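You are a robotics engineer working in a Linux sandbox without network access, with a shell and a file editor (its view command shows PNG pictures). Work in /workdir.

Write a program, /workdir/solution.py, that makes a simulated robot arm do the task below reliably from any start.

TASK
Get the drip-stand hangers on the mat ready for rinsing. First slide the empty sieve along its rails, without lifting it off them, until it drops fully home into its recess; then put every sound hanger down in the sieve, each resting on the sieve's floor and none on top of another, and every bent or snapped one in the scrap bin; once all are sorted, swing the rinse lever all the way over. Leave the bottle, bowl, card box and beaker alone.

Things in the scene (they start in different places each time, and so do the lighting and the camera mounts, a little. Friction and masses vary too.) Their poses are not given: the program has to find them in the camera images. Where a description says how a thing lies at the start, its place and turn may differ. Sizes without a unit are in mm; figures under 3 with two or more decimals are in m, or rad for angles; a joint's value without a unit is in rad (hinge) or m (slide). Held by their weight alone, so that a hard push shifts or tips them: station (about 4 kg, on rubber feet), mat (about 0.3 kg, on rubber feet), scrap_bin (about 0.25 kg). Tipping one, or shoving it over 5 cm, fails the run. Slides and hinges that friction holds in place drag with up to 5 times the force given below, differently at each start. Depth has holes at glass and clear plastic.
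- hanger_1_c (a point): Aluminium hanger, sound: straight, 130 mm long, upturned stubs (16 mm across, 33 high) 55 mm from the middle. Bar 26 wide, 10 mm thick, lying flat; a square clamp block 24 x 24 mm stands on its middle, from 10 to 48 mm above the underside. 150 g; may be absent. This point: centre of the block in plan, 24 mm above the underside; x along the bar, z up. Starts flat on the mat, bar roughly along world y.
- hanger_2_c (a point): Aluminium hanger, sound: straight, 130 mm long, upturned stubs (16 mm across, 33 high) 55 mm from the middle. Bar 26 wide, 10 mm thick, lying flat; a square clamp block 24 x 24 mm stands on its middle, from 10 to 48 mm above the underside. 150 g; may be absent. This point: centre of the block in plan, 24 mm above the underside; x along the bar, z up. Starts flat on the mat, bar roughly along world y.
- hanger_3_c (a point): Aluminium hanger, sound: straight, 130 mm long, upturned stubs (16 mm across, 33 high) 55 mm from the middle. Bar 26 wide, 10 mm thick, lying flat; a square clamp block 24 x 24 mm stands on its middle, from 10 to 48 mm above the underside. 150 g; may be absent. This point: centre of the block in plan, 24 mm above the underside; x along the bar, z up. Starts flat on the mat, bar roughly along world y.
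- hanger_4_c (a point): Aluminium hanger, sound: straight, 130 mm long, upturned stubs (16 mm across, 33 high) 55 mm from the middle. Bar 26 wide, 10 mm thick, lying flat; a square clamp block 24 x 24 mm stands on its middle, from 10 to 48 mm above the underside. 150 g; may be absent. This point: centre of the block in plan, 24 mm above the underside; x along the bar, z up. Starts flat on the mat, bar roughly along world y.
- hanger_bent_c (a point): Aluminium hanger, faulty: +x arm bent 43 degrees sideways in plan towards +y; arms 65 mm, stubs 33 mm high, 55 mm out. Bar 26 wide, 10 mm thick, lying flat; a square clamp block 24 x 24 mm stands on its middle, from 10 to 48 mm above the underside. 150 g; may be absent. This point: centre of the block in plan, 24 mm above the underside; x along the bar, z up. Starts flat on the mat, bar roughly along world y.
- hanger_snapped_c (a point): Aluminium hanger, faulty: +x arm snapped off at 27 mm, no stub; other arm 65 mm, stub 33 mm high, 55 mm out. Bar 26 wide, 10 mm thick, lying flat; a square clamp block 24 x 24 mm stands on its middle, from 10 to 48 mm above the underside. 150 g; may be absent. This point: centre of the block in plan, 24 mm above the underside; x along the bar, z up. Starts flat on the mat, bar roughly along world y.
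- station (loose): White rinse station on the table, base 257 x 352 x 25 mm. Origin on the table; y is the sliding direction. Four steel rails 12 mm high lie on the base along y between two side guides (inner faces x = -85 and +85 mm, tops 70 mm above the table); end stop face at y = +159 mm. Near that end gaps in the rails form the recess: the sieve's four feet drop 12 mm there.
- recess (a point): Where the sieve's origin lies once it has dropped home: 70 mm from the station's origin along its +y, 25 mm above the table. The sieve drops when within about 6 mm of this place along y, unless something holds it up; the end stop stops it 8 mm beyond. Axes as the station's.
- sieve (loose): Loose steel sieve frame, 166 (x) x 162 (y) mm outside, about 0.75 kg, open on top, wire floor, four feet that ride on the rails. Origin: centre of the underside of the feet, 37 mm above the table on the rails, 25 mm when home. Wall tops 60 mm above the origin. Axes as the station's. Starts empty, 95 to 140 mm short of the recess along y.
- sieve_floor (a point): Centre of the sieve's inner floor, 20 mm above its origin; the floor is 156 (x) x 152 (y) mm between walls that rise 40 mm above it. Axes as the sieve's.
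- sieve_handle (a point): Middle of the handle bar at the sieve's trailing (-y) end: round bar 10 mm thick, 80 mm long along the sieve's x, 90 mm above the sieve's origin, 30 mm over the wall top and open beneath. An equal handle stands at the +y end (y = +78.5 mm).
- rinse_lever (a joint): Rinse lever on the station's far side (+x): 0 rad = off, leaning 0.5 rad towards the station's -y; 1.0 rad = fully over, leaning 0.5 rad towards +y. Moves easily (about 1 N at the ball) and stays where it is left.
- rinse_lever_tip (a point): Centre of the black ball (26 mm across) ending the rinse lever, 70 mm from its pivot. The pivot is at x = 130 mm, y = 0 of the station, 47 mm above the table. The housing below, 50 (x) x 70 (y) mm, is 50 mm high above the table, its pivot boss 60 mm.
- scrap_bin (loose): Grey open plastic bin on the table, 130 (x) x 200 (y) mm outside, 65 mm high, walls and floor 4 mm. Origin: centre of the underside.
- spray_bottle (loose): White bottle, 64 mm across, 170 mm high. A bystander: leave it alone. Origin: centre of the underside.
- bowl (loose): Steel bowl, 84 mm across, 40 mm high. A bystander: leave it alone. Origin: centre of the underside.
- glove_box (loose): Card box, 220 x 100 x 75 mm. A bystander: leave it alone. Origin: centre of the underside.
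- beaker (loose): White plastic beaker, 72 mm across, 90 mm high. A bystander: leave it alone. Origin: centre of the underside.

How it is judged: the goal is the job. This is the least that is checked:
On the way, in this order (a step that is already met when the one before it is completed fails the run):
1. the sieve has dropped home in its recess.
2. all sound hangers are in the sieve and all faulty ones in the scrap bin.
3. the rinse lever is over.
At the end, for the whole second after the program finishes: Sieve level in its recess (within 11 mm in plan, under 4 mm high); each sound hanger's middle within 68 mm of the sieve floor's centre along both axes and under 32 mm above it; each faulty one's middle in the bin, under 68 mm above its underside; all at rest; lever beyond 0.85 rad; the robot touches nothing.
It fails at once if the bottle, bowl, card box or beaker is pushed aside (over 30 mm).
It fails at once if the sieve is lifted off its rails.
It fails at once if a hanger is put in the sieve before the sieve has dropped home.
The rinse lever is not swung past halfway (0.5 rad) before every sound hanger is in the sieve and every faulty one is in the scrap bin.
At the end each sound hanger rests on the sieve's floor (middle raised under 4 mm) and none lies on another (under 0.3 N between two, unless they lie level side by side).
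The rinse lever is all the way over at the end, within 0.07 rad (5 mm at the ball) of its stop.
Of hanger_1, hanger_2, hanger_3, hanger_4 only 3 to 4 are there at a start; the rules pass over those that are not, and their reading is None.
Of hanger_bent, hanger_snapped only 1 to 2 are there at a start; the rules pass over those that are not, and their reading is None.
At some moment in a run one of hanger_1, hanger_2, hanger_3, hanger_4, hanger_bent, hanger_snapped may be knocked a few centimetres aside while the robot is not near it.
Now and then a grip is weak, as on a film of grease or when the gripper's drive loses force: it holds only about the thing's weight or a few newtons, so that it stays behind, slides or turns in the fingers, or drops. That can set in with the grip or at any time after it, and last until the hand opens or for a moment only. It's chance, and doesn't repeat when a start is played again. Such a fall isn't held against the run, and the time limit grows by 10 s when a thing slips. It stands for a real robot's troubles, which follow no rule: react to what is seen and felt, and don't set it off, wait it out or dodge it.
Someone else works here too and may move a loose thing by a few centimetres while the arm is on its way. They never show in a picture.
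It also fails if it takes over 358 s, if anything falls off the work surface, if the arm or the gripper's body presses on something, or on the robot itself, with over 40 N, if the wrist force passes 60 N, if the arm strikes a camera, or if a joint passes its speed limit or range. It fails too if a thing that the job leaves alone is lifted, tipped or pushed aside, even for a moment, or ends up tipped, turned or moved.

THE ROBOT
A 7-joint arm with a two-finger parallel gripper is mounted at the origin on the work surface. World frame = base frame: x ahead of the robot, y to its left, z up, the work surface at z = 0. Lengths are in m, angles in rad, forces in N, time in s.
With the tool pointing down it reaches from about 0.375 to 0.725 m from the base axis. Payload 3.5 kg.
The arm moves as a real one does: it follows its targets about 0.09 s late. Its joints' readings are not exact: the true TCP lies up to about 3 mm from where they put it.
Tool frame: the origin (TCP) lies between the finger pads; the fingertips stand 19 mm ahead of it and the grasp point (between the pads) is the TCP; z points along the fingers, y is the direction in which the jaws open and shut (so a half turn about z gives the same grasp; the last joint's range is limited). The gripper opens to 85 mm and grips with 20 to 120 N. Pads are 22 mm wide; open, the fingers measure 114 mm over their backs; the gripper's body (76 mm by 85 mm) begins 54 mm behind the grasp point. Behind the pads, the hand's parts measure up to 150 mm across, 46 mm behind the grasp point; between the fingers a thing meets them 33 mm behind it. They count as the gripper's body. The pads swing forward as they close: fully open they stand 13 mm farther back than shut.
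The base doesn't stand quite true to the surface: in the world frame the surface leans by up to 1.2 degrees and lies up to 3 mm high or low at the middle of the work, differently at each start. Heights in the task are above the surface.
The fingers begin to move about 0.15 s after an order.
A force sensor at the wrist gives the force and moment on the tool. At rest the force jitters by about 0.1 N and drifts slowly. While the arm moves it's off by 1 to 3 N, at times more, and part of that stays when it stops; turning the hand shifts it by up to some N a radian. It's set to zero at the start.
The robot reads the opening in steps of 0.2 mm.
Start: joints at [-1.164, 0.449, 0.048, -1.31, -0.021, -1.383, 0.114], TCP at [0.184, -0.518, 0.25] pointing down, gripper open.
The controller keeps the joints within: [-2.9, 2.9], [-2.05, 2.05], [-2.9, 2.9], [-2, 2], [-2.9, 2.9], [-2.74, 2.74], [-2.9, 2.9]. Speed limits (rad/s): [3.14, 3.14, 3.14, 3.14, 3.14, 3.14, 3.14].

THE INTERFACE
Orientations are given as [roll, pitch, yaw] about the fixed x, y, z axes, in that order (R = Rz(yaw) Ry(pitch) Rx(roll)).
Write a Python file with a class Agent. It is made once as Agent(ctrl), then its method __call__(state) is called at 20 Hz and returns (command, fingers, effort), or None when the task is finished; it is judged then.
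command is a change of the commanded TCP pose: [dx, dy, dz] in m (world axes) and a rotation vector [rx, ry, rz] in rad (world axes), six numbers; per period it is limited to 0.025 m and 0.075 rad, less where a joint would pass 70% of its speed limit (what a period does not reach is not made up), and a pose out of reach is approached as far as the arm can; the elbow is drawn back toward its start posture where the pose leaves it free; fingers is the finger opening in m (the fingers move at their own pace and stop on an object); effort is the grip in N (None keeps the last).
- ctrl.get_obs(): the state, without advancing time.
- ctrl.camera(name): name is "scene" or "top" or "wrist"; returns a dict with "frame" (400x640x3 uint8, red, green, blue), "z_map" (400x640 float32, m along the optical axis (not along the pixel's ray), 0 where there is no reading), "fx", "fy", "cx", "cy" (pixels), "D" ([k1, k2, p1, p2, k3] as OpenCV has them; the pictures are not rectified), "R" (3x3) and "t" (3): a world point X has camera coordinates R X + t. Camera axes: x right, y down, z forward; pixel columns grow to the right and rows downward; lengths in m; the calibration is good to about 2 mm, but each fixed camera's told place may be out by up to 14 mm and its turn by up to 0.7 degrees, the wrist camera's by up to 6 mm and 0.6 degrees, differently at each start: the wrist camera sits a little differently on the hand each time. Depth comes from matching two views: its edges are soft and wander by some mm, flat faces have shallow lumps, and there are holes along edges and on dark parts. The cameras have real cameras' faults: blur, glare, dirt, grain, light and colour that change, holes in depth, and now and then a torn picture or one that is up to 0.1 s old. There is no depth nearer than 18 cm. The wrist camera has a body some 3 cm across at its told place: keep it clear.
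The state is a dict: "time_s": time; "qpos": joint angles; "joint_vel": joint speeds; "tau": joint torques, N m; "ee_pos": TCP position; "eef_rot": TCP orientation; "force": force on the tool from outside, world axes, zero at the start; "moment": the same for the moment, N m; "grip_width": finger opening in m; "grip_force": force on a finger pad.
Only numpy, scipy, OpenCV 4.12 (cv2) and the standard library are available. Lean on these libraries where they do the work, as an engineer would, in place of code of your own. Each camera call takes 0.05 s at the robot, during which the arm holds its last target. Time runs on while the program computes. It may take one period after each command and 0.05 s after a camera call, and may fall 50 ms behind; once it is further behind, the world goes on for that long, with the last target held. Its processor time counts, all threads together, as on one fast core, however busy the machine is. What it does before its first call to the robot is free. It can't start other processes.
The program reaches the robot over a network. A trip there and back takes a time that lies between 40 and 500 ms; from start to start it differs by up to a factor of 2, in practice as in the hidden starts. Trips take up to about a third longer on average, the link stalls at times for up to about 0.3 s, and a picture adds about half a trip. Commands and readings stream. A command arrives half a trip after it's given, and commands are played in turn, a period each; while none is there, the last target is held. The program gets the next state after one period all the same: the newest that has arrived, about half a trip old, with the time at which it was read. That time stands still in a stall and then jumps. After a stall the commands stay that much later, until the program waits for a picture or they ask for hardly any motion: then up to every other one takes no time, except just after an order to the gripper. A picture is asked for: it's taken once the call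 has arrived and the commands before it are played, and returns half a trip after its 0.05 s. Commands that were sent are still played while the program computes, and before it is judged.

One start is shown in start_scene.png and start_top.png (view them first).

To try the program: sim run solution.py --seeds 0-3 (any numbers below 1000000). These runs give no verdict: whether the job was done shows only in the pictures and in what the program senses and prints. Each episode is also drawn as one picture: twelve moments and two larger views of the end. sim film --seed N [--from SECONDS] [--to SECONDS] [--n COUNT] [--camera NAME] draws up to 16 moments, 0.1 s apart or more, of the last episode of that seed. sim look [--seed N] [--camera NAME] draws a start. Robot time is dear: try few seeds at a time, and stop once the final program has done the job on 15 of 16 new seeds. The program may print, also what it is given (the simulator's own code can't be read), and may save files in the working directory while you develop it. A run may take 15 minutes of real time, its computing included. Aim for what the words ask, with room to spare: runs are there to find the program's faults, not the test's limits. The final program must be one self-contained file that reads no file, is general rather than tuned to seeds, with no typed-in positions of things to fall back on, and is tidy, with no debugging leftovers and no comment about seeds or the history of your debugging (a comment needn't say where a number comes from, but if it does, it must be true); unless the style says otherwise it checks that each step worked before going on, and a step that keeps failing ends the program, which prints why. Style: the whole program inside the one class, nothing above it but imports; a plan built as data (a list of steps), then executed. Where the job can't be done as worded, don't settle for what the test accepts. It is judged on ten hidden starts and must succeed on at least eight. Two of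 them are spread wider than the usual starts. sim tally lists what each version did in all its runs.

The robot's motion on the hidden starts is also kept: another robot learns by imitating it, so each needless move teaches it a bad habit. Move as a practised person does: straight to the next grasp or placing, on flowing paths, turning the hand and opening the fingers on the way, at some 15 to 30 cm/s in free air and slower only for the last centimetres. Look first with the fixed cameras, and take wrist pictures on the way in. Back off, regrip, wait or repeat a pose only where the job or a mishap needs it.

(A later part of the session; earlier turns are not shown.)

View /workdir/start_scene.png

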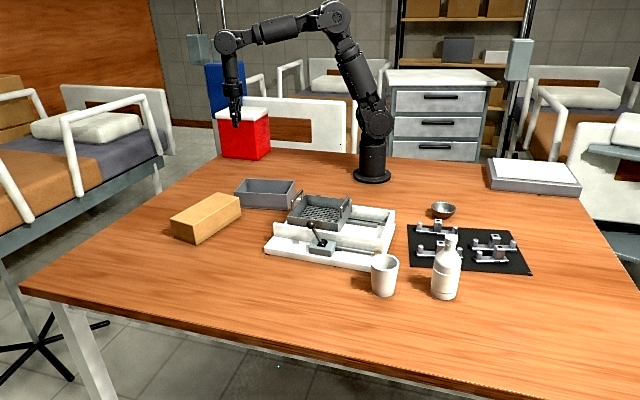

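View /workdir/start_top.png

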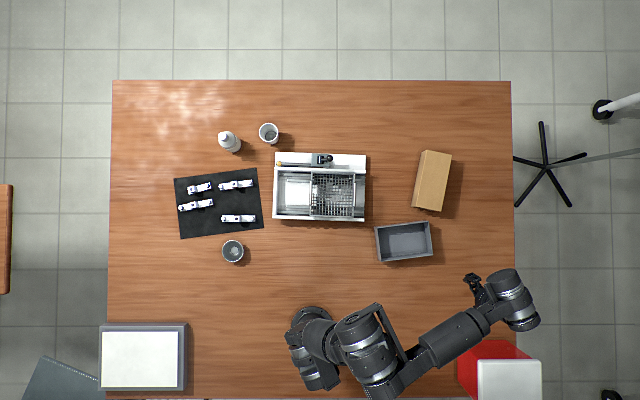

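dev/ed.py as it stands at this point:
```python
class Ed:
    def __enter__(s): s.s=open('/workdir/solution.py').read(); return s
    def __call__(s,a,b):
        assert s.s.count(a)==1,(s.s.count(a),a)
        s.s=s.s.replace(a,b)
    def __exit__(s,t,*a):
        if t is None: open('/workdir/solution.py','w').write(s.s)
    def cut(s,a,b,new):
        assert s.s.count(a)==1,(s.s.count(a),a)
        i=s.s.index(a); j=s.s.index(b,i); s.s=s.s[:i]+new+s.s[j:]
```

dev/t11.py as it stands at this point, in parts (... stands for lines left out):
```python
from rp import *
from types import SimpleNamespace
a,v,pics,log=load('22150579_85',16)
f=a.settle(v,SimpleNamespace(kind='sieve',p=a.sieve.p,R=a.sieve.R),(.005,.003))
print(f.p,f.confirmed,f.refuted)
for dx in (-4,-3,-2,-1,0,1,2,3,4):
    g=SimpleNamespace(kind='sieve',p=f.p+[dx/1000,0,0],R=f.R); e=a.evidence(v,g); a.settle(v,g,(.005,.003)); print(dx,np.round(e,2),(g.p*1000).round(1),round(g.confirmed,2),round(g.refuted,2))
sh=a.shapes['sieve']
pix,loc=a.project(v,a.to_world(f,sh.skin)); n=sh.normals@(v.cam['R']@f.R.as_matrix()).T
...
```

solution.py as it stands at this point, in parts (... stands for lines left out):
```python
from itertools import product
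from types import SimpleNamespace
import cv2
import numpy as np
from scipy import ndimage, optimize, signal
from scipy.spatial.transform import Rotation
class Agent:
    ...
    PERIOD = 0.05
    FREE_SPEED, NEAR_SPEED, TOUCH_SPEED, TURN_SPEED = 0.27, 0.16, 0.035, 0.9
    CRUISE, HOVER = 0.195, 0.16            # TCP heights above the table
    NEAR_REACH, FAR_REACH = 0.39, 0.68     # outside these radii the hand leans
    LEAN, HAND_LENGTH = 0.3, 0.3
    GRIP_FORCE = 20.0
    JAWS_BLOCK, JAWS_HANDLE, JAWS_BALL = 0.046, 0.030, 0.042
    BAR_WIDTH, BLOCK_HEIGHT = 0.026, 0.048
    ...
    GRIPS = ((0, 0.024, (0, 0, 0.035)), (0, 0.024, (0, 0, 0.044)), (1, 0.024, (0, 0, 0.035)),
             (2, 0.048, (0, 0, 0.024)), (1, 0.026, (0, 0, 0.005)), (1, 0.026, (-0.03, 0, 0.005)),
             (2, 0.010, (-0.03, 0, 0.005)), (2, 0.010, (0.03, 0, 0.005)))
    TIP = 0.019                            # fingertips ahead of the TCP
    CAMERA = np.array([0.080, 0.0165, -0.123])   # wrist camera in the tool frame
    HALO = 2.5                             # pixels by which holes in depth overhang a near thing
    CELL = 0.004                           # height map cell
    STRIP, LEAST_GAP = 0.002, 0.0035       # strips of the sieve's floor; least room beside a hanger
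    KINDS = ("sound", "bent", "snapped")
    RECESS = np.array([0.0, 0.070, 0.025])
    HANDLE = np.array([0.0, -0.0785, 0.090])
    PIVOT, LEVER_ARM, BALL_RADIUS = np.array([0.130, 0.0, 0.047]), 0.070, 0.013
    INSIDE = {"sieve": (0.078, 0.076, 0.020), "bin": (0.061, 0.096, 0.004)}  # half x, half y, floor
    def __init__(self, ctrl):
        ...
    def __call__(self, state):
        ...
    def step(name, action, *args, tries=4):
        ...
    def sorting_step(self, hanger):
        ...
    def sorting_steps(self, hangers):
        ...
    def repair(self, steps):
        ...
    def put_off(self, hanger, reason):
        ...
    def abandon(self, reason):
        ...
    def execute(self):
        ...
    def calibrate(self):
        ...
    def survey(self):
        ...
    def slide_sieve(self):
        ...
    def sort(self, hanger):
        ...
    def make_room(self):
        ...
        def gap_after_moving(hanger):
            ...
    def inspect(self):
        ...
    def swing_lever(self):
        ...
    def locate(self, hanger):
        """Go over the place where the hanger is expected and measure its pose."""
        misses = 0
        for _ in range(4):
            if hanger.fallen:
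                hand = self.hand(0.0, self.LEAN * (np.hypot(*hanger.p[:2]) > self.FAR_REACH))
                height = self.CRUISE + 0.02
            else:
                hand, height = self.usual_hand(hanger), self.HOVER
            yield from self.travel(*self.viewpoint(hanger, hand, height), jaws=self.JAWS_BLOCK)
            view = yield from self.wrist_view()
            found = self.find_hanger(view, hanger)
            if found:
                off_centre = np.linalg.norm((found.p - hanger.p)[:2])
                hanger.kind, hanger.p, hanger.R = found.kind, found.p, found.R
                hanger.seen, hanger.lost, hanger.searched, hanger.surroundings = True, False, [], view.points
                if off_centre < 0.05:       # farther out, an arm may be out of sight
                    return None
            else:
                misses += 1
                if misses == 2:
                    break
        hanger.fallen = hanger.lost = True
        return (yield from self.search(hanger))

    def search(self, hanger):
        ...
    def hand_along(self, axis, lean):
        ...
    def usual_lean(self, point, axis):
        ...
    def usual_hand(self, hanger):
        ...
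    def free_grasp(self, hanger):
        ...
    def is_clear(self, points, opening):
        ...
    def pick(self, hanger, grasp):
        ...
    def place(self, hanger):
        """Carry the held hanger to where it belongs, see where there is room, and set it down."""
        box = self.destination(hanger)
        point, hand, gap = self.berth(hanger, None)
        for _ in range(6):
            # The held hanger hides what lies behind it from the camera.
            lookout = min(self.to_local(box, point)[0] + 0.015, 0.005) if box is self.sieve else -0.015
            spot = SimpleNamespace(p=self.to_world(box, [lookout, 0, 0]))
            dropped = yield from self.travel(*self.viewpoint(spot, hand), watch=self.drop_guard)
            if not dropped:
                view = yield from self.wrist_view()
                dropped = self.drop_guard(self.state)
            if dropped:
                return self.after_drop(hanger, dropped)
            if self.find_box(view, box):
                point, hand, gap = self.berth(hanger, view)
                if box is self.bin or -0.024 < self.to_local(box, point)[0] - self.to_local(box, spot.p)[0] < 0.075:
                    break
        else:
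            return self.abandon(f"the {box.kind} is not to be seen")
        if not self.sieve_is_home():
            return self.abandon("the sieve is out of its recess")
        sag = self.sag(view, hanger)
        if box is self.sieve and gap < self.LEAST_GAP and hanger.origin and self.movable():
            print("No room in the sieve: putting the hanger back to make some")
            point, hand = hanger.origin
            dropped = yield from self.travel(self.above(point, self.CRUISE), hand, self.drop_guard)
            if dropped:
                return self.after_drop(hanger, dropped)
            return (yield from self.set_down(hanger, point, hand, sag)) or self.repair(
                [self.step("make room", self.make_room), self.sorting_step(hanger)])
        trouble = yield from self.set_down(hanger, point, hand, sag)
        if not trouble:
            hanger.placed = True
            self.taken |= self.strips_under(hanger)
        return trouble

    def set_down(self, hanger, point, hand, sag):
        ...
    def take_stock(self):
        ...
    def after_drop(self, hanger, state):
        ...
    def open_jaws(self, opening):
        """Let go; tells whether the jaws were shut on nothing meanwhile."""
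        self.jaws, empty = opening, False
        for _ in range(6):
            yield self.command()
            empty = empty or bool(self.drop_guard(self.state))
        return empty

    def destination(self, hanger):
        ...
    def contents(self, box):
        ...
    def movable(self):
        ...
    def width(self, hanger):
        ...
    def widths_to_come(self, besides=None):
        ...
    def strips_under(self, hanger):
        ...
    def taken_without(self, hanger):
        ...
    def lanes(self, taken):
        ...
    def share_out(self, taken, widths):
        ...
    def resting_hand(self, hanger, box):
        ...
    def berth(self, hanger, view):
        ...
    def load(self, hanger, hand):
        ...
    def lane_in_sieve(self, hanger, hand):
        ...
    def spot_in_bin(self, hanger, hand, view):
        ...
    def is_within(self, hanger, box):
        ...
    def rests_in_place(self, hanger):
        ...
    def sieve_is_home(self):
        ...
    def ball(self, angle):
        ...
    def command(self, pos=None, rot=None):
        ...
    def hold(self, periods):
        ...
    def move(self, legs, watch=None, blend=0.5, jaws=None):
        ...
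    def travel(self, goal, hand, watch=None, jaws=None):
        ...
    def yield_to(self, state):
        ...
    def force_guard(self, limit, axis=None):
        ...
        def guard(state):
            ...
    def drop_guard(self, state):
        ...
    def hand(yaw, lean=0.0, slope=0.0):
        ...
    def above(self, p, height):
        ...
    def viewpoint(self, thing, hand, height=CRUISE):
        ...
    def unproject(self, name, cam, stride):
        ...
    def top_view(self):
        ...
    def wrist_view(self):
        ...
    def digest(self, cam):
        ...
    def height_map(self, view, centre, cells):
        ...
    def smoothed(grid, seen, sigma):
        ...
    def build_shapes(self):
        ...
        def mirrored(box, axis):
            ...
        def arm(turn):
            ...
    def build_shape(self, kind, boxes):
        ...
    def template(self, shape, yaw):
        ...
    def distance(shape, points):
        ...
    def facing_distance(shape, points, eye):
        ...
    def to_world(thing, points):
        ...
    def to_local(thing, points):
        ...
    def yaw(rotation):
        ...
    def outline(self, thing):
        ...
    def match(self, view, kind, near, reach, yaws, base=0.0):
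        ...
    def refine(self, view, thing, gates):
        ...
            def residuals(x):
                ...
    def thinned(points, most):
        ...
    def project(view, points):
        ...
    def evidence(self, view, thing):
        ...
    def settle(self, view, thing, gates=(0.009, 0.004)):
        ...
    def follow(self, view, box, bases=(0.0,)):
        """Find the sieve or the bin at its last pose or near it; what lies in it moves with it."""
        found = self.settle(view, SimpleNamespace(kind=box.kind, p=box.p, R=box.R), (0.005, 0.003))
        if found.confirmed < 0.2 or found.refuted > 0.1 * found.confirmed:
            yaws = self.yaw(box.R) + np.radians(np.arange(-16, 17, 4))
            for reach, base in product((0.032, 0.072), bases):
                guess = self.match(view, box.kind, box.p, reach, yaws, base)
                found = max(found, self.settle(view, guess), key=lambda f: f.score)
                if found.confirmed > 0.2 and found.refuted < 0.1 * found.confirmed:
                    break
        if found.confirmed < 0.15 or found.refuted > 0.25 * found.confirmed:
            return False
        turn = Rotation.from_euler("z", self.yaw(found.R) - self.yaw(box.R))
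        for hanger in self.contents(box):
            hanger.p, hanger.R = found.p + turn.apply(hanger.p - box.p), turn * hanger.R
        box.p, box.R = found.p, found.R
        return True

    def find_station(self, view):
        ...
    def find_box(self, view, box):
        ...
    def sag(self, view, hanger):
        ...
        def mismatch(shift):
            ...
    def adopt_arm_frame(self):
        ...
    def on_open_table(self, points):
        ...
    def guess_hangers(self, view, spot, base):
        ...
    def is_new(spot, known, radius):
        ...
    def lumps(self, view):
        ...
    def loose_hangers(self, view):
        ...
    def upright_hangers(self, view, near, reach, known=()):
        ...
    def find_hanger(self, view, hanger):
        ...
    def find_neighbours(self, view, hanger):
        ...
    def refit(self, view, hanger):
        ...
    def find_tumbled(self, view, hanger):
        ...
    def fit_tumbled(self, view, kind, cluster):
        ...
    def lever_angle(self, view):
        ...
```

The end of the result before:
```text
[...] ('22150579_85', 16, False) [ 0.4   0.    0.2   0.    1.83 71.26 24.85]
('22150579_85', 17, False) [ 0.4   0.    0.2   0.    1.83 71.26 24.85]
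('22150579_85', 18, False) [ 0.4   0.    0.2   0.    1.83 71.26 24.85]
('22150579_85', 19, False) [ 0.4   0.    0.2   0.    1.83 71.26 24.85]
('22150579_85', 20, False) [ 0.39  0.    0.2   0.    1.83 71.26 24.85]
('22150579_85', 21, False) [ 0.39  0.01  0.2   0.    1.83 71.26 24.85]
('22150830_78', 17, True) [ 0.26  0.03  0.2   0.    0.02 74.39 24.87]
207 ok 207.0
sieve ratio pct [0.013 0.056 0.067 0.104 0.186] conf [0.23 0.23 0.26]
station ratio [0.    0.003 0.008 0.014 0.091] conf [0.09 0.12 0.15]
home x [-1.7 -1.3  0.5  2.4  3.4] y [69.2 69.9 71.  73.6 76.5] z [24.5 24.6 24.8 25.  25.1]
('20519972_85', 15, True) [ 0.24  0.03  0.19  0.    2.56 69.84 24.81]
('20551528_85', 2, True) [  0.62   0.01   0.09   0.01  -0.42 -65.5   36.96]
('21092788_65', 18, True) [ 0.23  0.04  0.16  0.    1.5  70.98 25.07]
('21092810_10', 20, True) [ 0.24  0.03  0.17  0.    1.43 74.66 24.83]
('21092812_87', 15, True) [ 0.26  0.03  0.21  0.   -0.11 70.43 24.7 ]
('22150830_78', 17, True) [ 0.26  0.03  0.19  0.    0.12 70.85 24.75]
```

```bash
cd /workdir/dev && sed -i "s/'22150579_85',16/'21092788_65',18/" t11.py && python3 t11.py
```

View /tmp/a.png

```text
[ 0.4635 -0.0547  0.023 ] 0.22459893048128343 0.0427807486631016
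-4 [0.24 0.05] [463.3 -54.7  23. ] 0.22 0.04
-3 [0.24 0.05] [463.4 -54.8  23. ] 0.22 0.04
-2 [0.24 0.05] [463.5 -54.8  23. ] 0.22 0.04
-1 [0.24 0.04] [463.4 -54.8  23. ] 0.22 0.04
0 [0.22 0.04] [463.4 -54.8  23. ] 0.22 0.04
1 [0.23 0.04] [463.4 -54.8  23. ] 0.22 0.04
2 [0.28 0.05] [463.4 -54.8  23. ] 0.22 0.04
3 [0.22 0.12] [463.4 -54.8  23. ] 0.22 0.04
4 [0.24 0.14] [463.4 -54.7  23. ] 0.22 0.04
```

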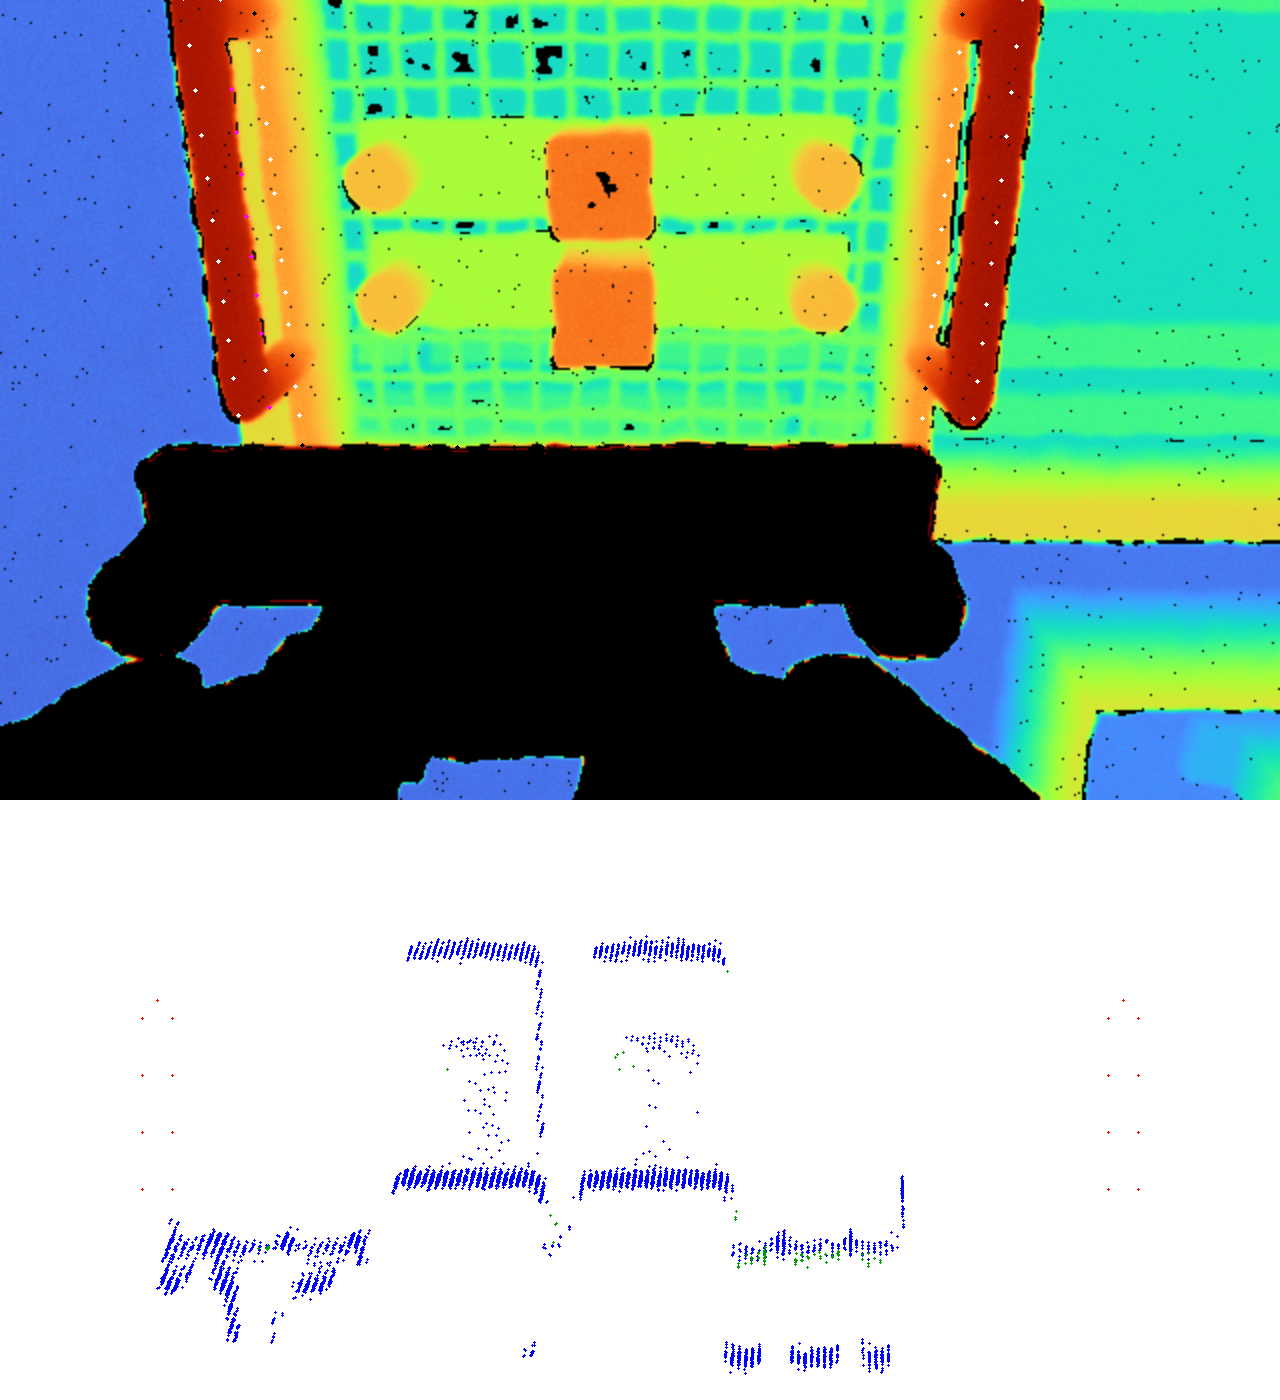

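```bash
cd /workdir/dev && python3 - <<'E'
from ed import Ed
with Ed() as rep:
    rep("found.refuted > 0.25 * found.confirmed","found.refuted > 0.4 * found.confirmed")
    rep("""        for _ in range(6):
            # The held""","""        height = self.CRUISE
        for _ in range(6):
            # The held""")
    rep("self.viewpoint(spot, hand), watch","self.viewpoint(spot, hand, height), watch")
    rep("""                    break
        else:
            return self.abandon(f"the {box.kind}""","""                    break
            else:
                height += 0.02      # see more of it
        else:
            return self.abandon(f"the {box.kind}""")
E
grep -n -A22 "def place" ../solution.py; cd ..; md5sum solution.py; sim run solution.py --seeds 100-103
```

```text
420:    def place(self, hanger):
421-        """Carry the held hanger to where it belongs, see where there is room, and set it down."""
422-        box = self.destination(hanger)
423-        point, hand, gap = self.berth(hanger, None)
424-        height = self.CRUISE
425-        for _ in range(6):
426-            # The held hanger hides what lies behind it from the camera.
427-            lookout = min(self.to_local(box, point)[0] + 0.015, 0.005) if box is self.sieve else -0.015
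428-            spot = SimpleNamespace(p=self.to_world(box, [lookout, 0, 0]))
429-            dropped = yield from self.travel(*self.viewpoint(spot, hand, height), watch=self.drop_guard)
430-            if not dropped:
431-                view = yield from self.wrist_view()
432-                dropped = self.drop_guard(self.state)
433-            if dropped:
434-                return self.after_drop(hanger, dropped)
435-            if self.find_box(view, box):
436-                point, hand, gap = self.berth(hanger, view)
437-                if box is self.bin or -0.024 < self.to_local(box, point)[0] - self.to_local(box, spot.p)[0] < 0.075:
438-                    break
439-            else:
440-                height += 0.02      # see more of it
441-        else:
442-            return self.abandon(f"the {box.kind} is not to be seen")
8928d5ba39934f0a3d48296615b455cf  solution.py
seed 100: ran (70.7 s, 3.15 s of it while the program computed)
  peaks (forces smoothed over 0.04 s; joint_speed as a share of its limit): {'wrist_N': 11.57, 'joint_speed': 0.31}; upsets: ['hanger_bent knocked at 7.1 s']
  printed:
    Sieve home, hangers sorted, lever over.
seed 101: ran (65.11 s, 1.85 s of it while the program computed)
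  peaks (forces smoothed over 0.04 s; joint_speed as a share of its limit): {'wrist_N': 10.87, 'joint_speed': 0.24}; upsets: ['hanger_2 knocked at 30.4 s']
  printed:
    Sieve home, hangers sorted, lever over.
seed 102: ran (86.62 s, 2.75 s of it while the program computed)
  peaks (forces smoothed over 0.04 s; joint_speed as a share of its limit): {'wrist_N': 12.49, 'joint_speed': 0.72}; upsets: ['scrap_bin was moved 26 mm at 3.2 s', 'hanger_4 knocked at 9.4 s']
  printed:
    Sieve home, hangers sorted, lever over.
seed 103: ran (72.78 s, 2.27 s of it while the program computed)
  peaks (forces smoothed over 0.04 s; joint_speed as a share of its limit): {'wrist_N': 11.39, 'joint_speed': 0.36}; upsets: ['scrap_bin was moved 18 mm at 2.8 s', 'hanger_4 knocked at 20.3 s']
  printed:
    Sieve home, hangers sorted, lever over.
seed 100 drawn, picture: /workdir/pics/film_58_100.png
seed 101 drawn, picture: /workdir/pics/film_58_101.png
seed 102 drawn, picture: /workdir/pics/film_58_102.png
seed 103 drawn, picture: /workdir/pics/film_58_103.png
4 run
```

View /workdir/pics/film_58_102.png

```bash
cd /workdir && cat > dev/ends.py <<'E'
import sys,cv2,numpy as np
im=[]
for f in sys.argv[1:]:
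    a=cv2.imread(f)[675:]; t=cv2.resize(a[110:350,690:1090],None,fx=1.9,fy=1.9,interpolation=cv2.INTER_CUBIC)[:450]
    r=np.hstack([a[:450,:600],t]); cv2.putText(r,f[-7:-4],(520,30),0,1,(0,0,255),2); im.append(r)
cv2.imwrite('/tmp/e.png',np.vstack(im))
E
python3 dev/ends.py pics/film_58_10?.png
```

View /tmp/e.png

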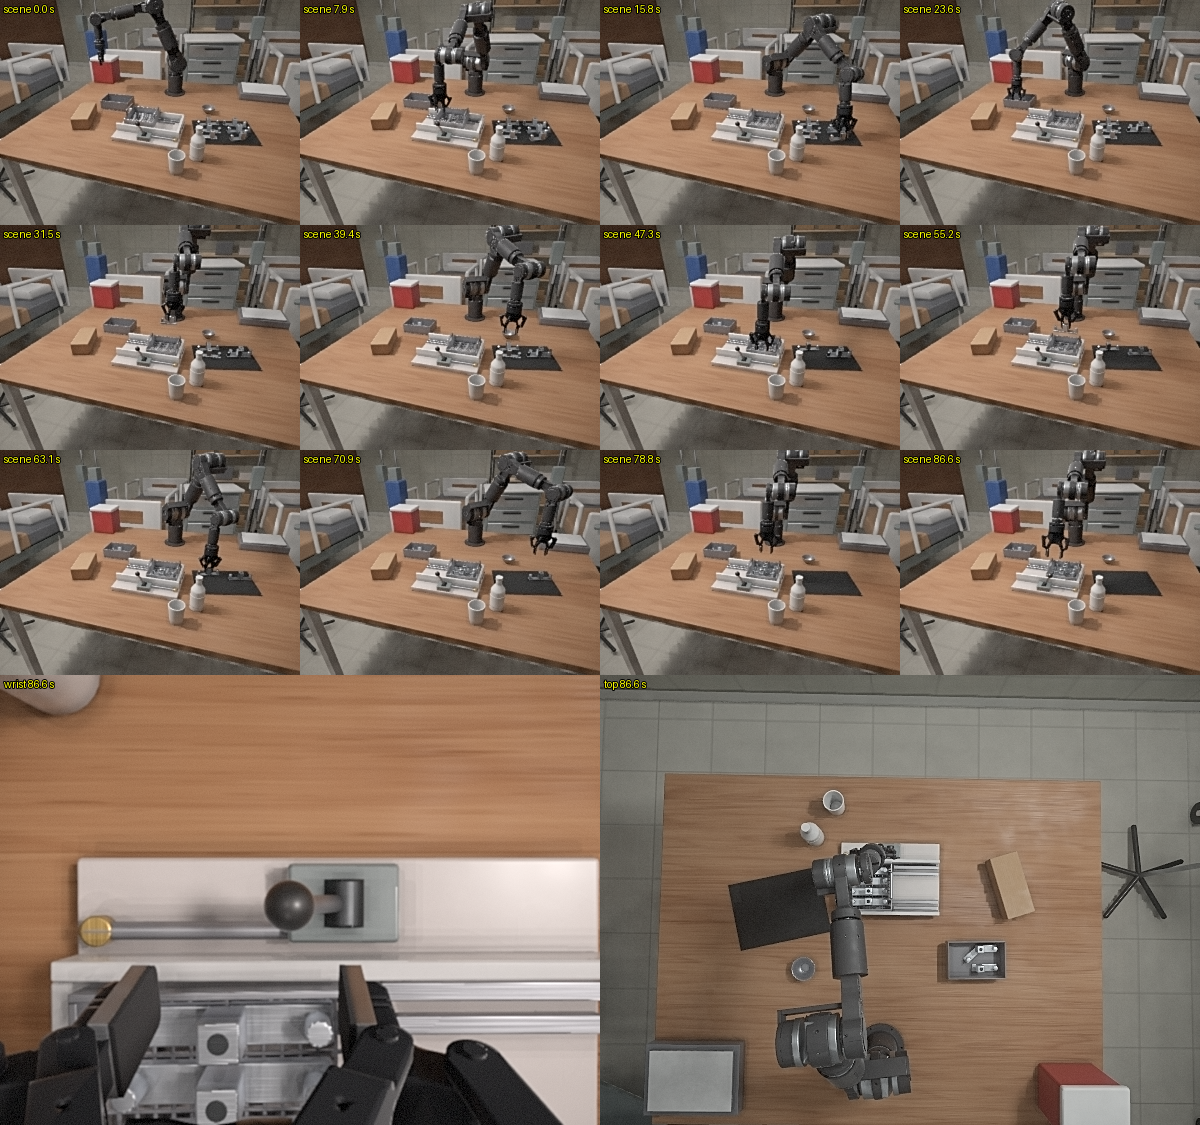

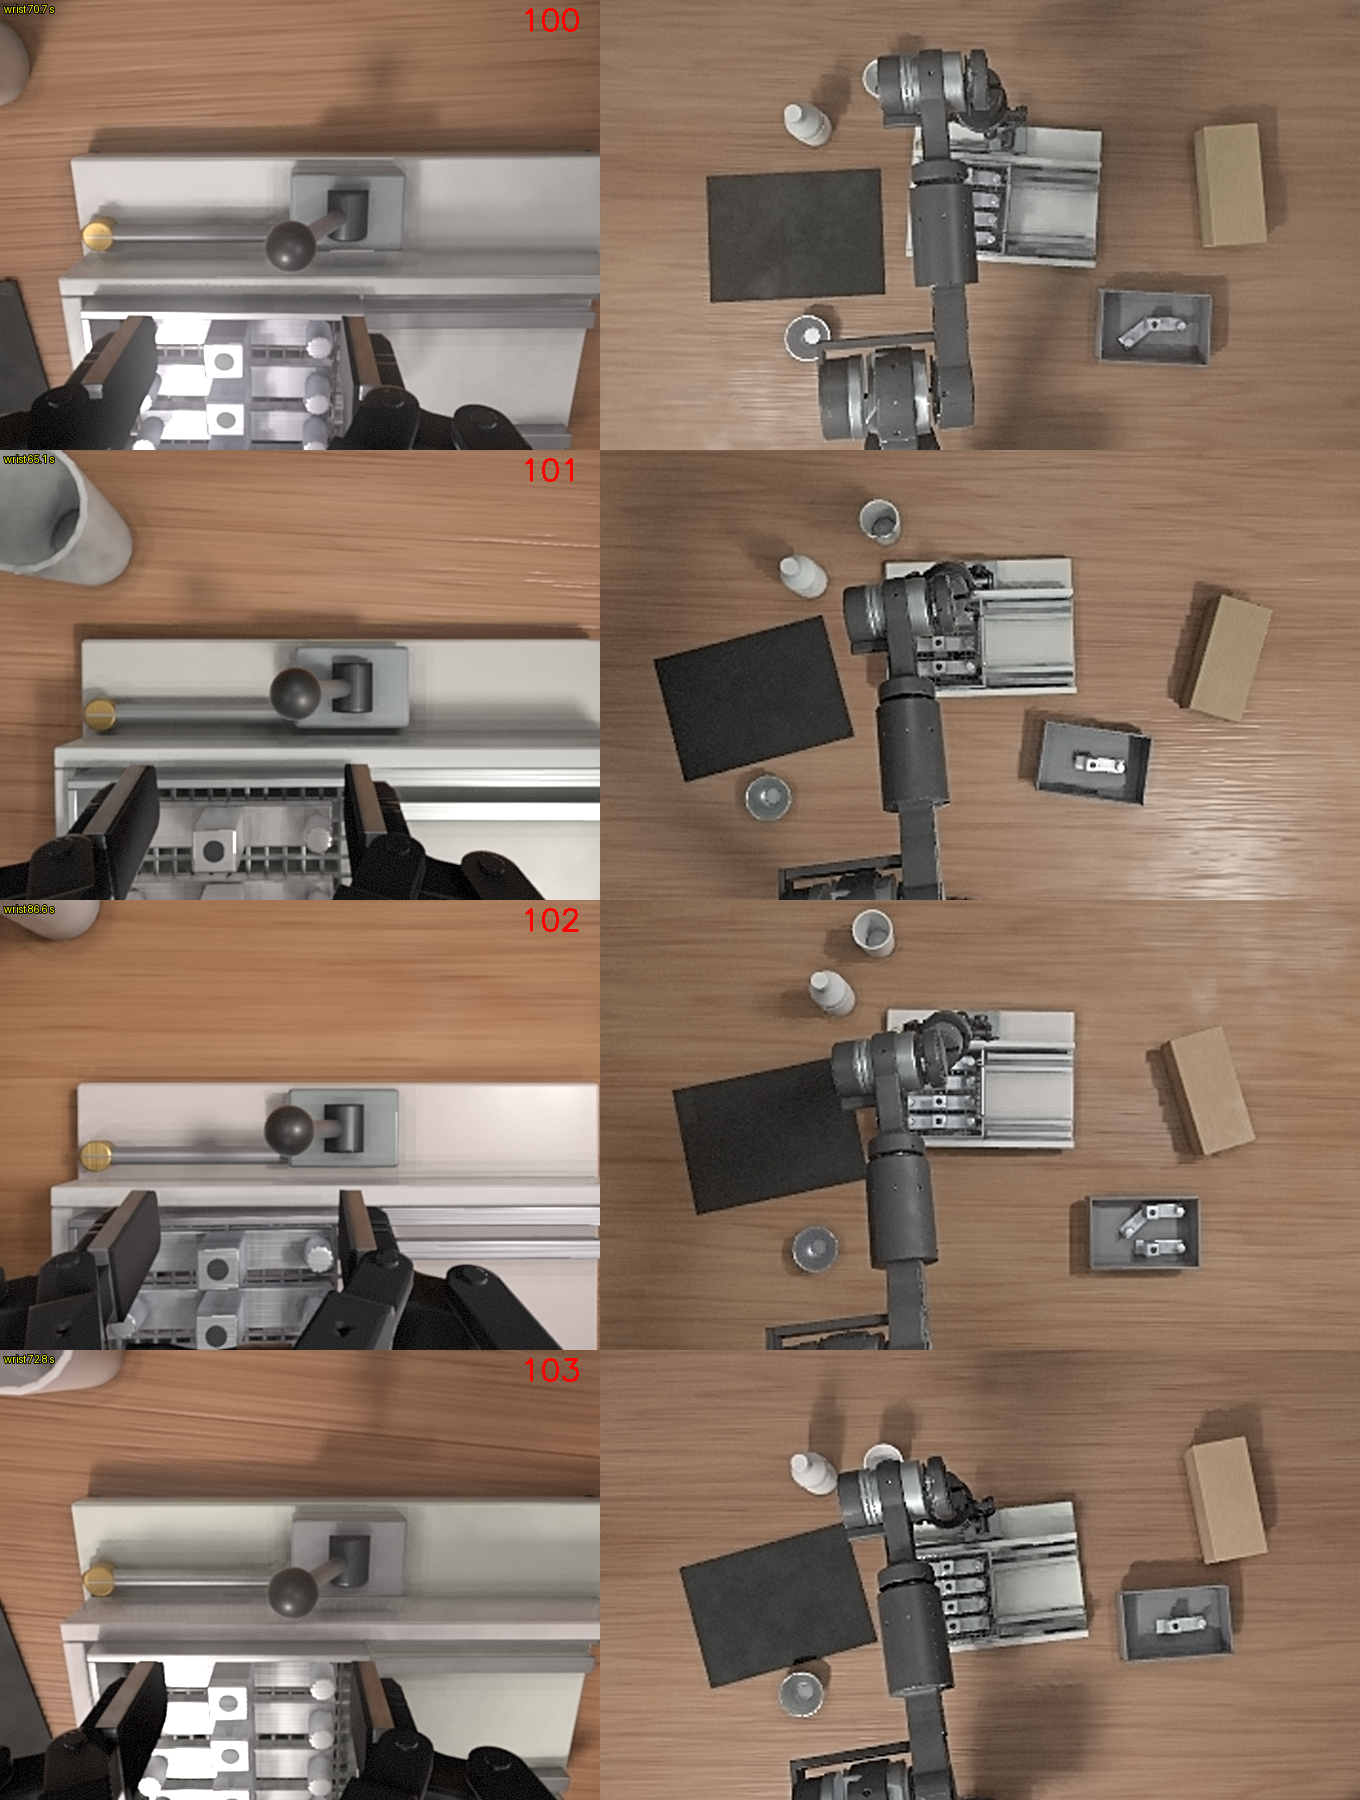

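```bash
cd /workdir && sim run solution.py --seeds 104-109
```

```text
seed 104: ran (77.76 s, 2.12 s of it while the program computed)
  peaks (forces smoothed over 0.04 s; joint_speed as a share of its limit): {'wrist_N': 6.9, 'joint_speed': 0.33}; upsets: ['hanger_1 knocked at 25.3 s']
  printed:
    Sieve home, hangers sorted, lever over.
seed 105: ran (74.77 s, 2.19 s of it while the program computed)
  peaks (forces smoothed over 0.04 s; joint_speed as a share of its limit): {'wrist_N': 12.32, 'joint_speed': 0.34}; upsets: ['scrap_bin was moved 29 mm at 17.5 s', 'hanger_4 knocked at 25.3 s']
  printed:
    Sieve home, hangers sorted, lever over.
seed 106: ran (74.3 s, 2.16 s of it while the program computed)
  peaks (forces smoothed over 0.04 s; joint_speed as a share of its limit): {'wrist_N': 8.29, 'joint_speed': 0.24}; upsets: ['hanger_2 knocked at 39.2 s']
  printed:
    Sieve home, hangers sorted, lever over.
seed 107: ran (76.5 s, 2.29 s of it while the program computed)
  peaks (forces smoothed over 0.04 s; joint_speed as a share of its limit): {'wrist_N': 11.02, 'joint_speed': 0.23}; upsets: ['hanger_2 knocked at 47.6 s']
  printed:
    Sieve home, hangers sorted, lever over.
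seed 108: ran (82.46 s, 2.58 s of it while the program computed)
  peaks (forces smoothed over 0.04 s; joint_speed as a share of its limit): {'wrist_N': 11.05, 'joint_speed': 0.28}; upsets: ['scrap_bin was moved 27 mm at 2.7 s', 'hanger_3 knocked at 46.9 s']
  printed:
    Sieve home, hangers sorted, lever over.
seed 109: ran (75.18 s, 2.49 s of it while the program computed)
  peaks (forces smoothed over 0.04 s; joint_speed as a share of its limit): {'wrist_N': 7.39, 'joint_speed': 0.22}
  printed:
    Sieve home, hangers sorted, lever over.
seed 104 drawn, picture: /workdir/pics/film_64_104.png
seed 105 drawn, picture: /workdir/pics/film_64_105.png
seed 106 drawn, picture: /workdir/pics/film_64_106.png
seed 107 drawn, picture: /workdir/pics/film_64_107.png
seed 108 drawn, picture: /workdir/pics/film_64_108.png
seed 109 drawn, picture: /workdir/pics/film_64_109.png
6 run
```

```bash
cd /workdir && python3 dev/ends.py pics/film_64_10?.png && python3 -c "
import cv2;a=cv2.imread('/tmp/e.png');cv2.imwrite('/tmp/e.png',cv2.resize(a,None,fx=.72,fy=.72,interpolation=cv2.INTER_AREA))"
```

View /tmp/e.png

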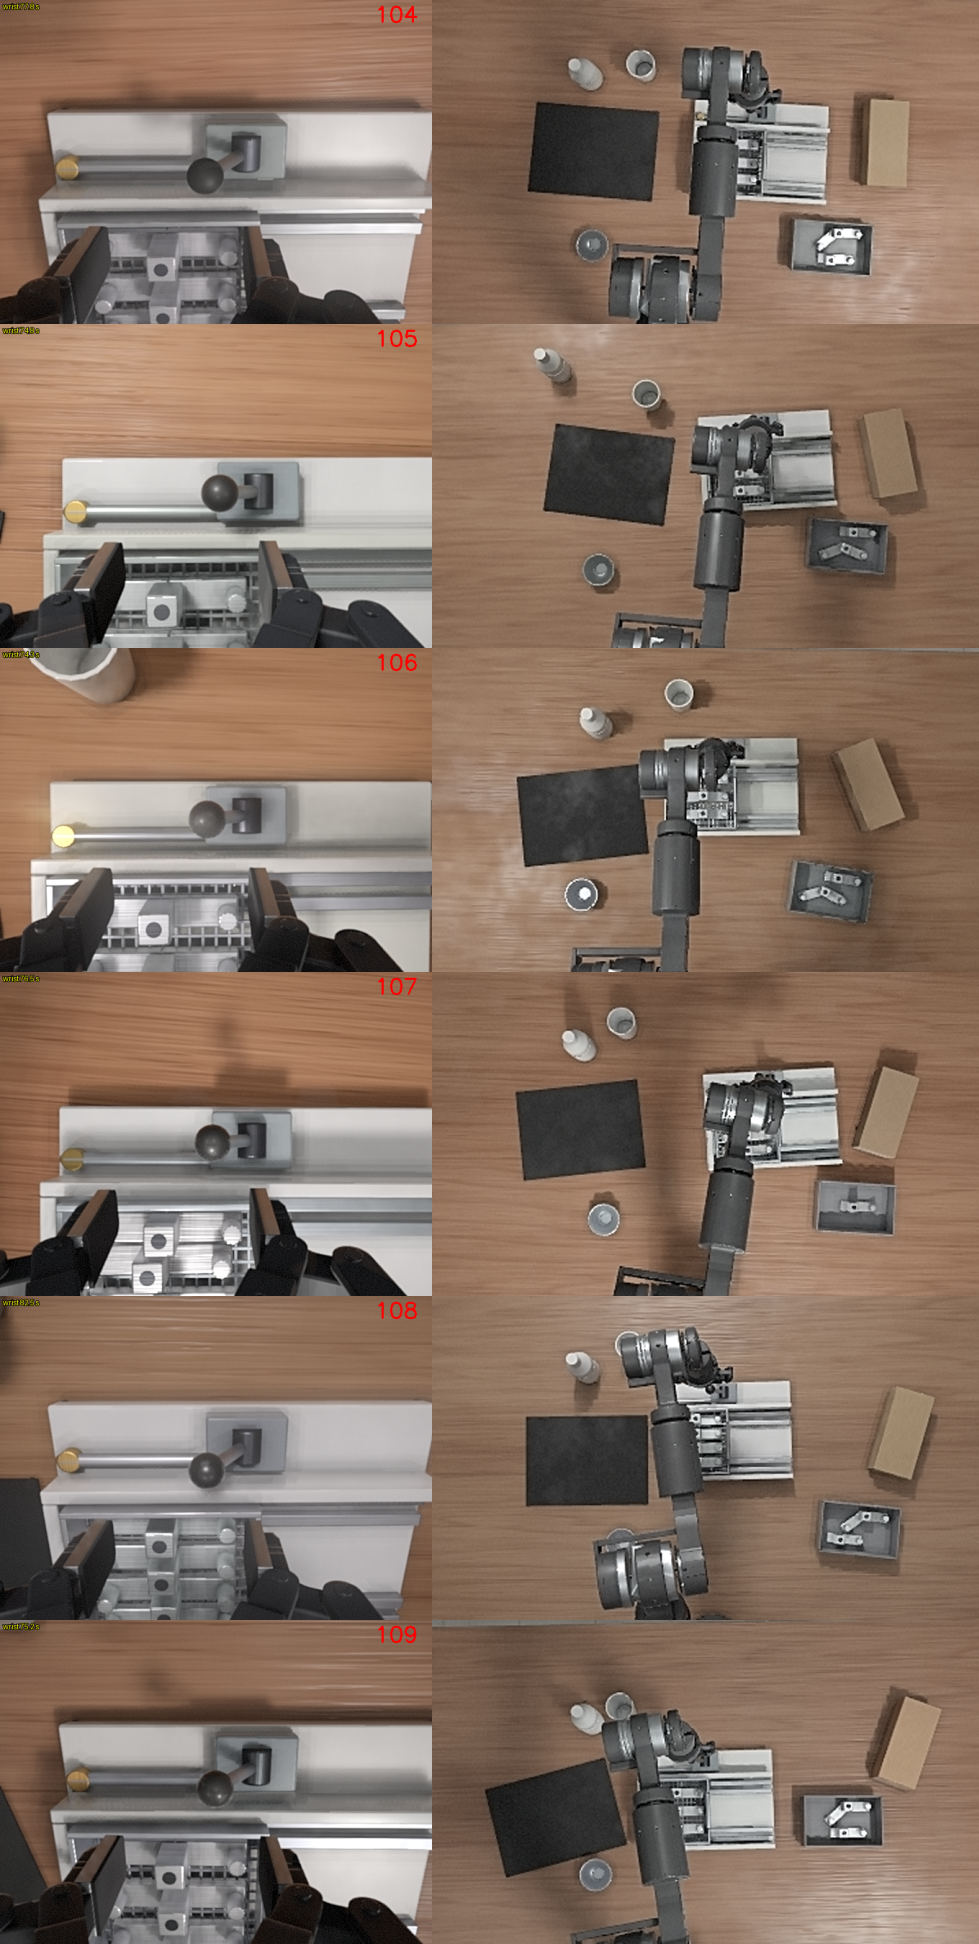

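```bash
cd /workdir && sim run solution.py --seeds 110-115 | tee /tmp/o.txt; python3 dev/ends.py $(grep -o "/workdir/pics/.*png" /tmp/o.txt) && python3 -c "
import cv2;a=cv2.imread('/tmp/e.png');cv2.imwrite('/tmp/e.png',cv2.resize(a,None,fx=.72,fy=.72,interpolation=cv2.INTER_AREA))"; sim tally | tail -8; md5sum solution.py
```

View /tmp/e.png

```text
seed 110: ran (76.3 s, 2.14 s of it while the program computed)
  peaks (forces smoothed over 0.04 s; joint_speed as a share of its limit): {'wrist_N': 9.93, 'joint_speed': 0.29}; upsets: ['hanger_4 knocked at 42.5 s']
  printed:
    Sieve home, hangers sorted, lever over.
seed 111: stopped at 46.54 s: the force at the wrist passed 60 N (46.54 s, 1.77 s of it while the program computed)
  peaks (forces smoothed over 0.04 s; joint_speed as a share of its limit): {'wrist_N': 60.1, 'joint_speed': 0.28}; upsets: ['hanger_1 knocked at 11.2 s']
seed 112: ran (75.75 s, 2.15 s of it while the program computed)
  peaks (forces smoothed over 0.04 s; joint_speed as a share of its limit): {'wrist_N': 14.39, 'joint_speed': 0.59}; upsets: ['hanger_1 knocked at 46.7 s']
  printed:
    Sieve home, hangers sorted, lever over.
seed 113: ran (63.03 s, 2.08 s of it while the program computed)
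  peaks (forces smoothed over 0.04 s; joint_speed as a share of its limit): {'wrist_N': 8.01, 'joint_speed': 0.35}
  printed:
    Sieve home, hangers sorted, lever over.
seed 114: ran (77.08 s, 2.27 s of it while the program computed)
  peaks (forces smoothed over 0.04 s; joint_speed as a share of its limit): {'wrist_N': 12.65, 'joint_speed': 0.43}; upsets: ['hanger_3 knocked at 7.8 s']
  printed:
    Sieve home, hangers sorted, lever over.
seed 115: ran (84.35 s, 2.23 s of it while the program computed)
  peaks (forces smoothed over 0.04 s; joint_speed as a share of its limit): {'wrist_N': 8.37, 'joint_speed': 0.28}; upsets: ['hanger_1 knocked at 29.7 s']
  printed:
    28.8 s, sort a hanger: it stayed behind
    46.0 s, sort a hanger: it stayed behind
    Sieve home, hangers sorted, lever over.
seed 110 drawn, picture: /workdir/pics/film_70_110.png
seed 111 drawn, picture: /workdir/pics/film_70_111.png
seed 112 drawn, picture: /workdir/pics/film_70_112.png
seed 113 drawn, picture: /workdir/pics/film_70_113.png
seed 114 drawn, picture: /workdir/pics/film_70_114.png
seed 115 drawn, picture: /workdir/pics/film_70_115.png
6 run
version 8, dev/logged.py: 8 runs, on seeds 3,8-14; peak wrist force 45 N, highest fall 28 mm, largest shift of a thing to be left alone 0 mm
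version 9, dev/logged.py: 6 runs, on seeds 15-20; peak wrist force 61 N, highest fall 136 mm, largest shift of a thing to be left alone 2 mm
version 10, dev/logged.py: 6 runs, on seeds 20-25; peak wrist force 14 N, highest fall 132 mm, largest shift of a thing to be left alone 0 mm
version 11, dev/logged.py: 3 runs, on seeds 21,25-26; peak wrist force 11 N, highest fall 134 mm, largest shift of a thing to be left alone 0 mm
version 12, dev/logged.py: 3 runs, on seeds 25,27-28; peak wrist force 16 N, highest fall 135 mm, largest shift of a thing to be left alone 0 mm
version 13, dev/lanes.py: 1 runs, on seeds 27; peak wrist force 10 N, highest fall 3 mm, largest shift of a thing to be left alone 0 mm
version 14, dev/logged.py: 3 runs, on seeds 27-29; peak wrist force 18 N, highest fall 134 mm, largest shift of a thing to be left alone 0 mm
version 15, solution.py as it stands: 16 runs, on seeds 100-115; peak wrist force 60 N, highest fall 6 mm, largest shift of a thing to be left alone 0 mm
8928d5ba39934f0a3d48296615b455cf  solution.py
```

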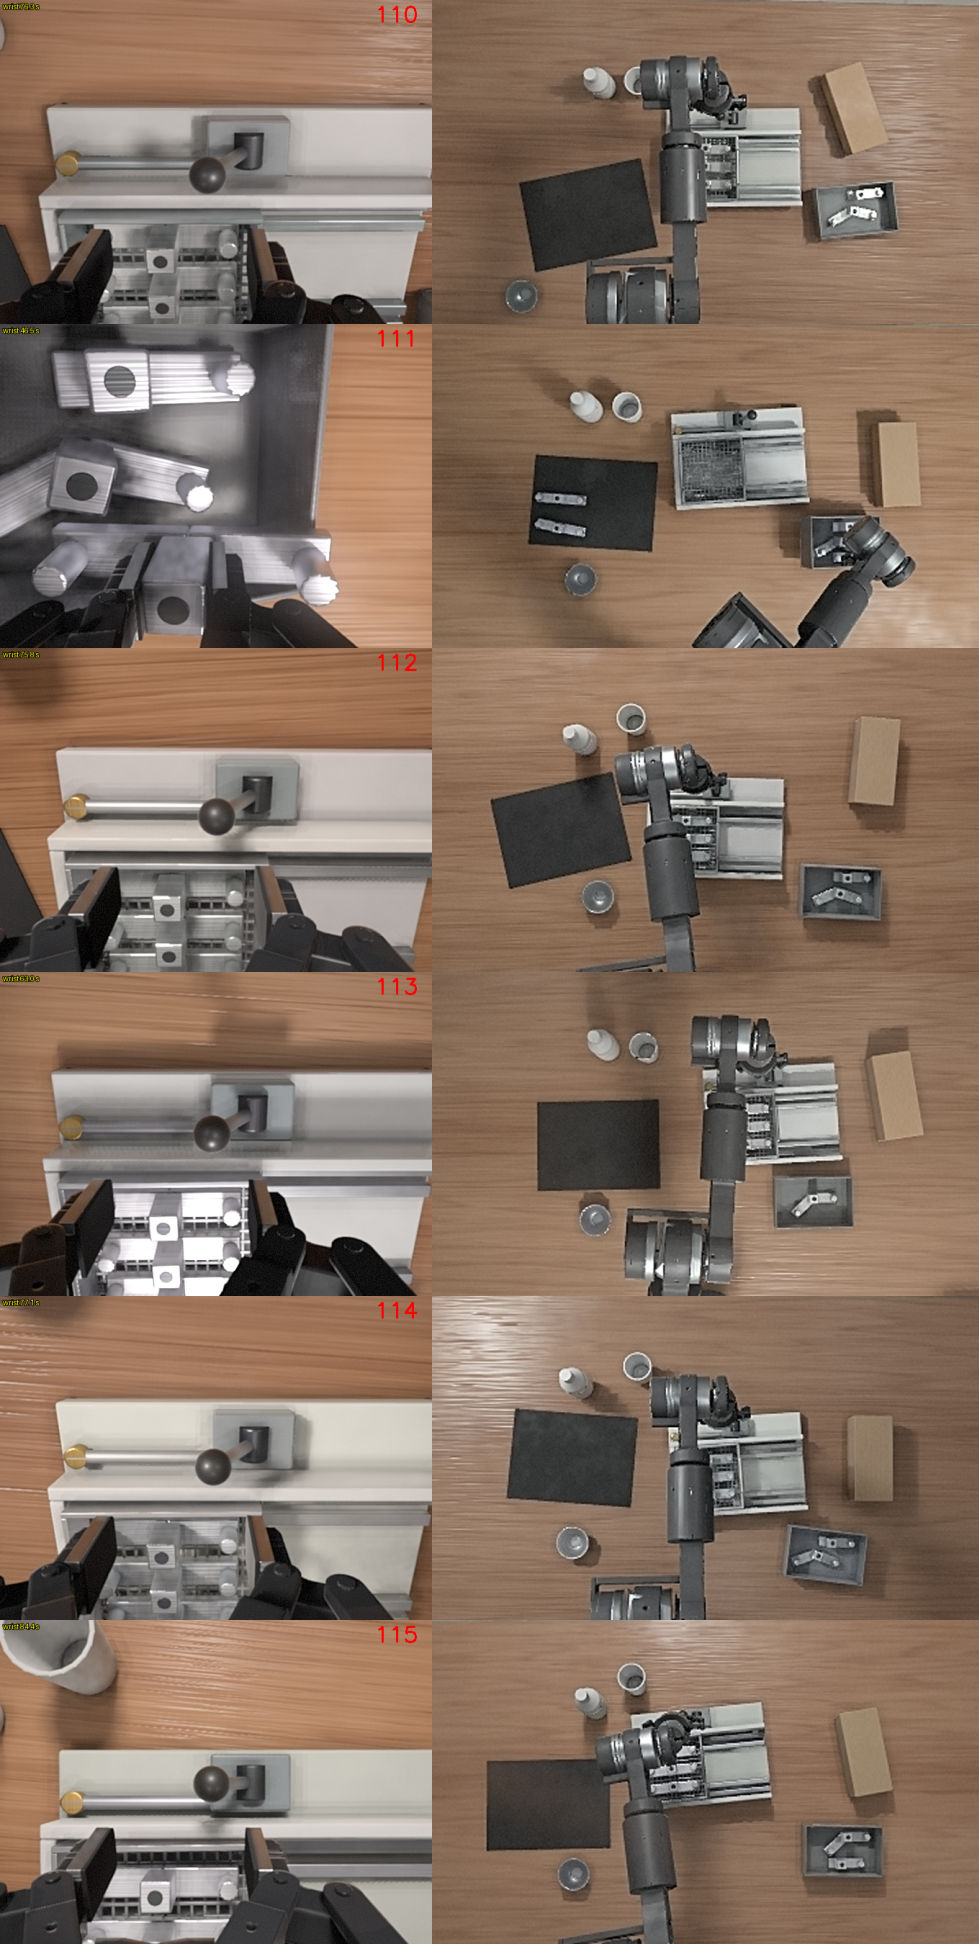

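```bash
cd /workdir && sim film --seed 111 --from 33 --to 46.5 --n 12 --camera wrist; grep -n -i "seed\|debug\|todo" solution.py; head -8 solution.py; python3 -m pyflakes solution.py 2>/dev/null
```

```text
picture: /workdir/pics/part_1_111.png
from itertools import product
from types import SimpleNamespace

import cv2
import numpy as np
from scipy import ndimage, optimize, signal
from scipy.spatial.transform import Rotation
```

View /workdir/pics/part_1_111.png

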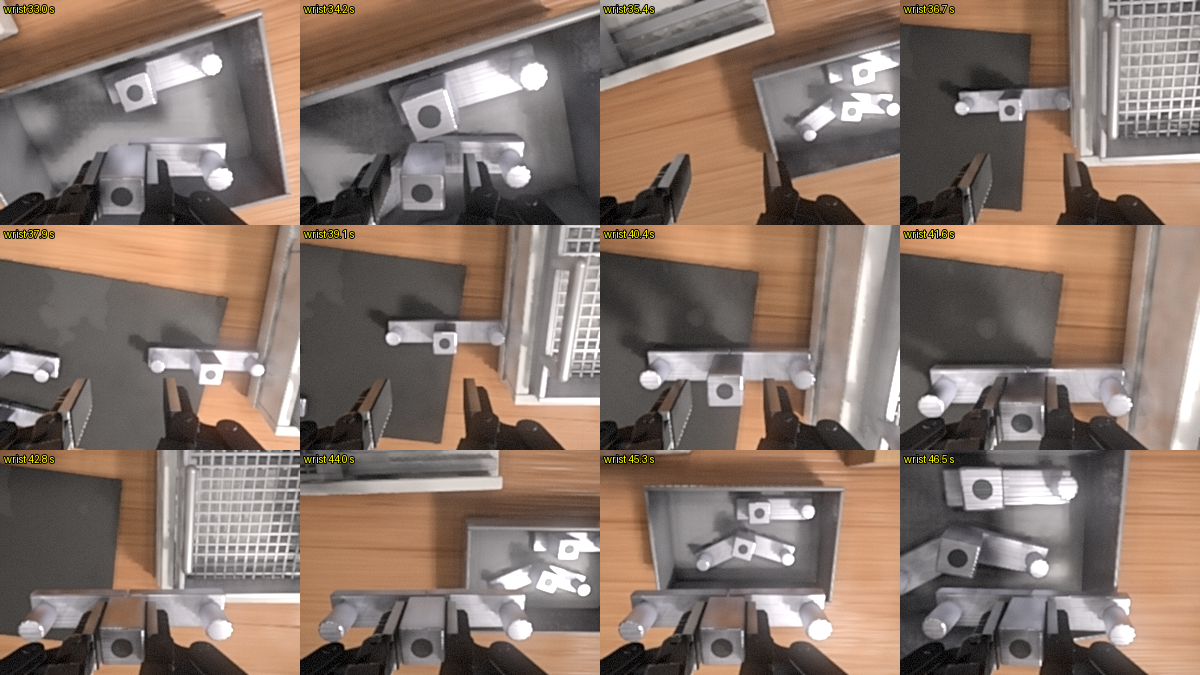

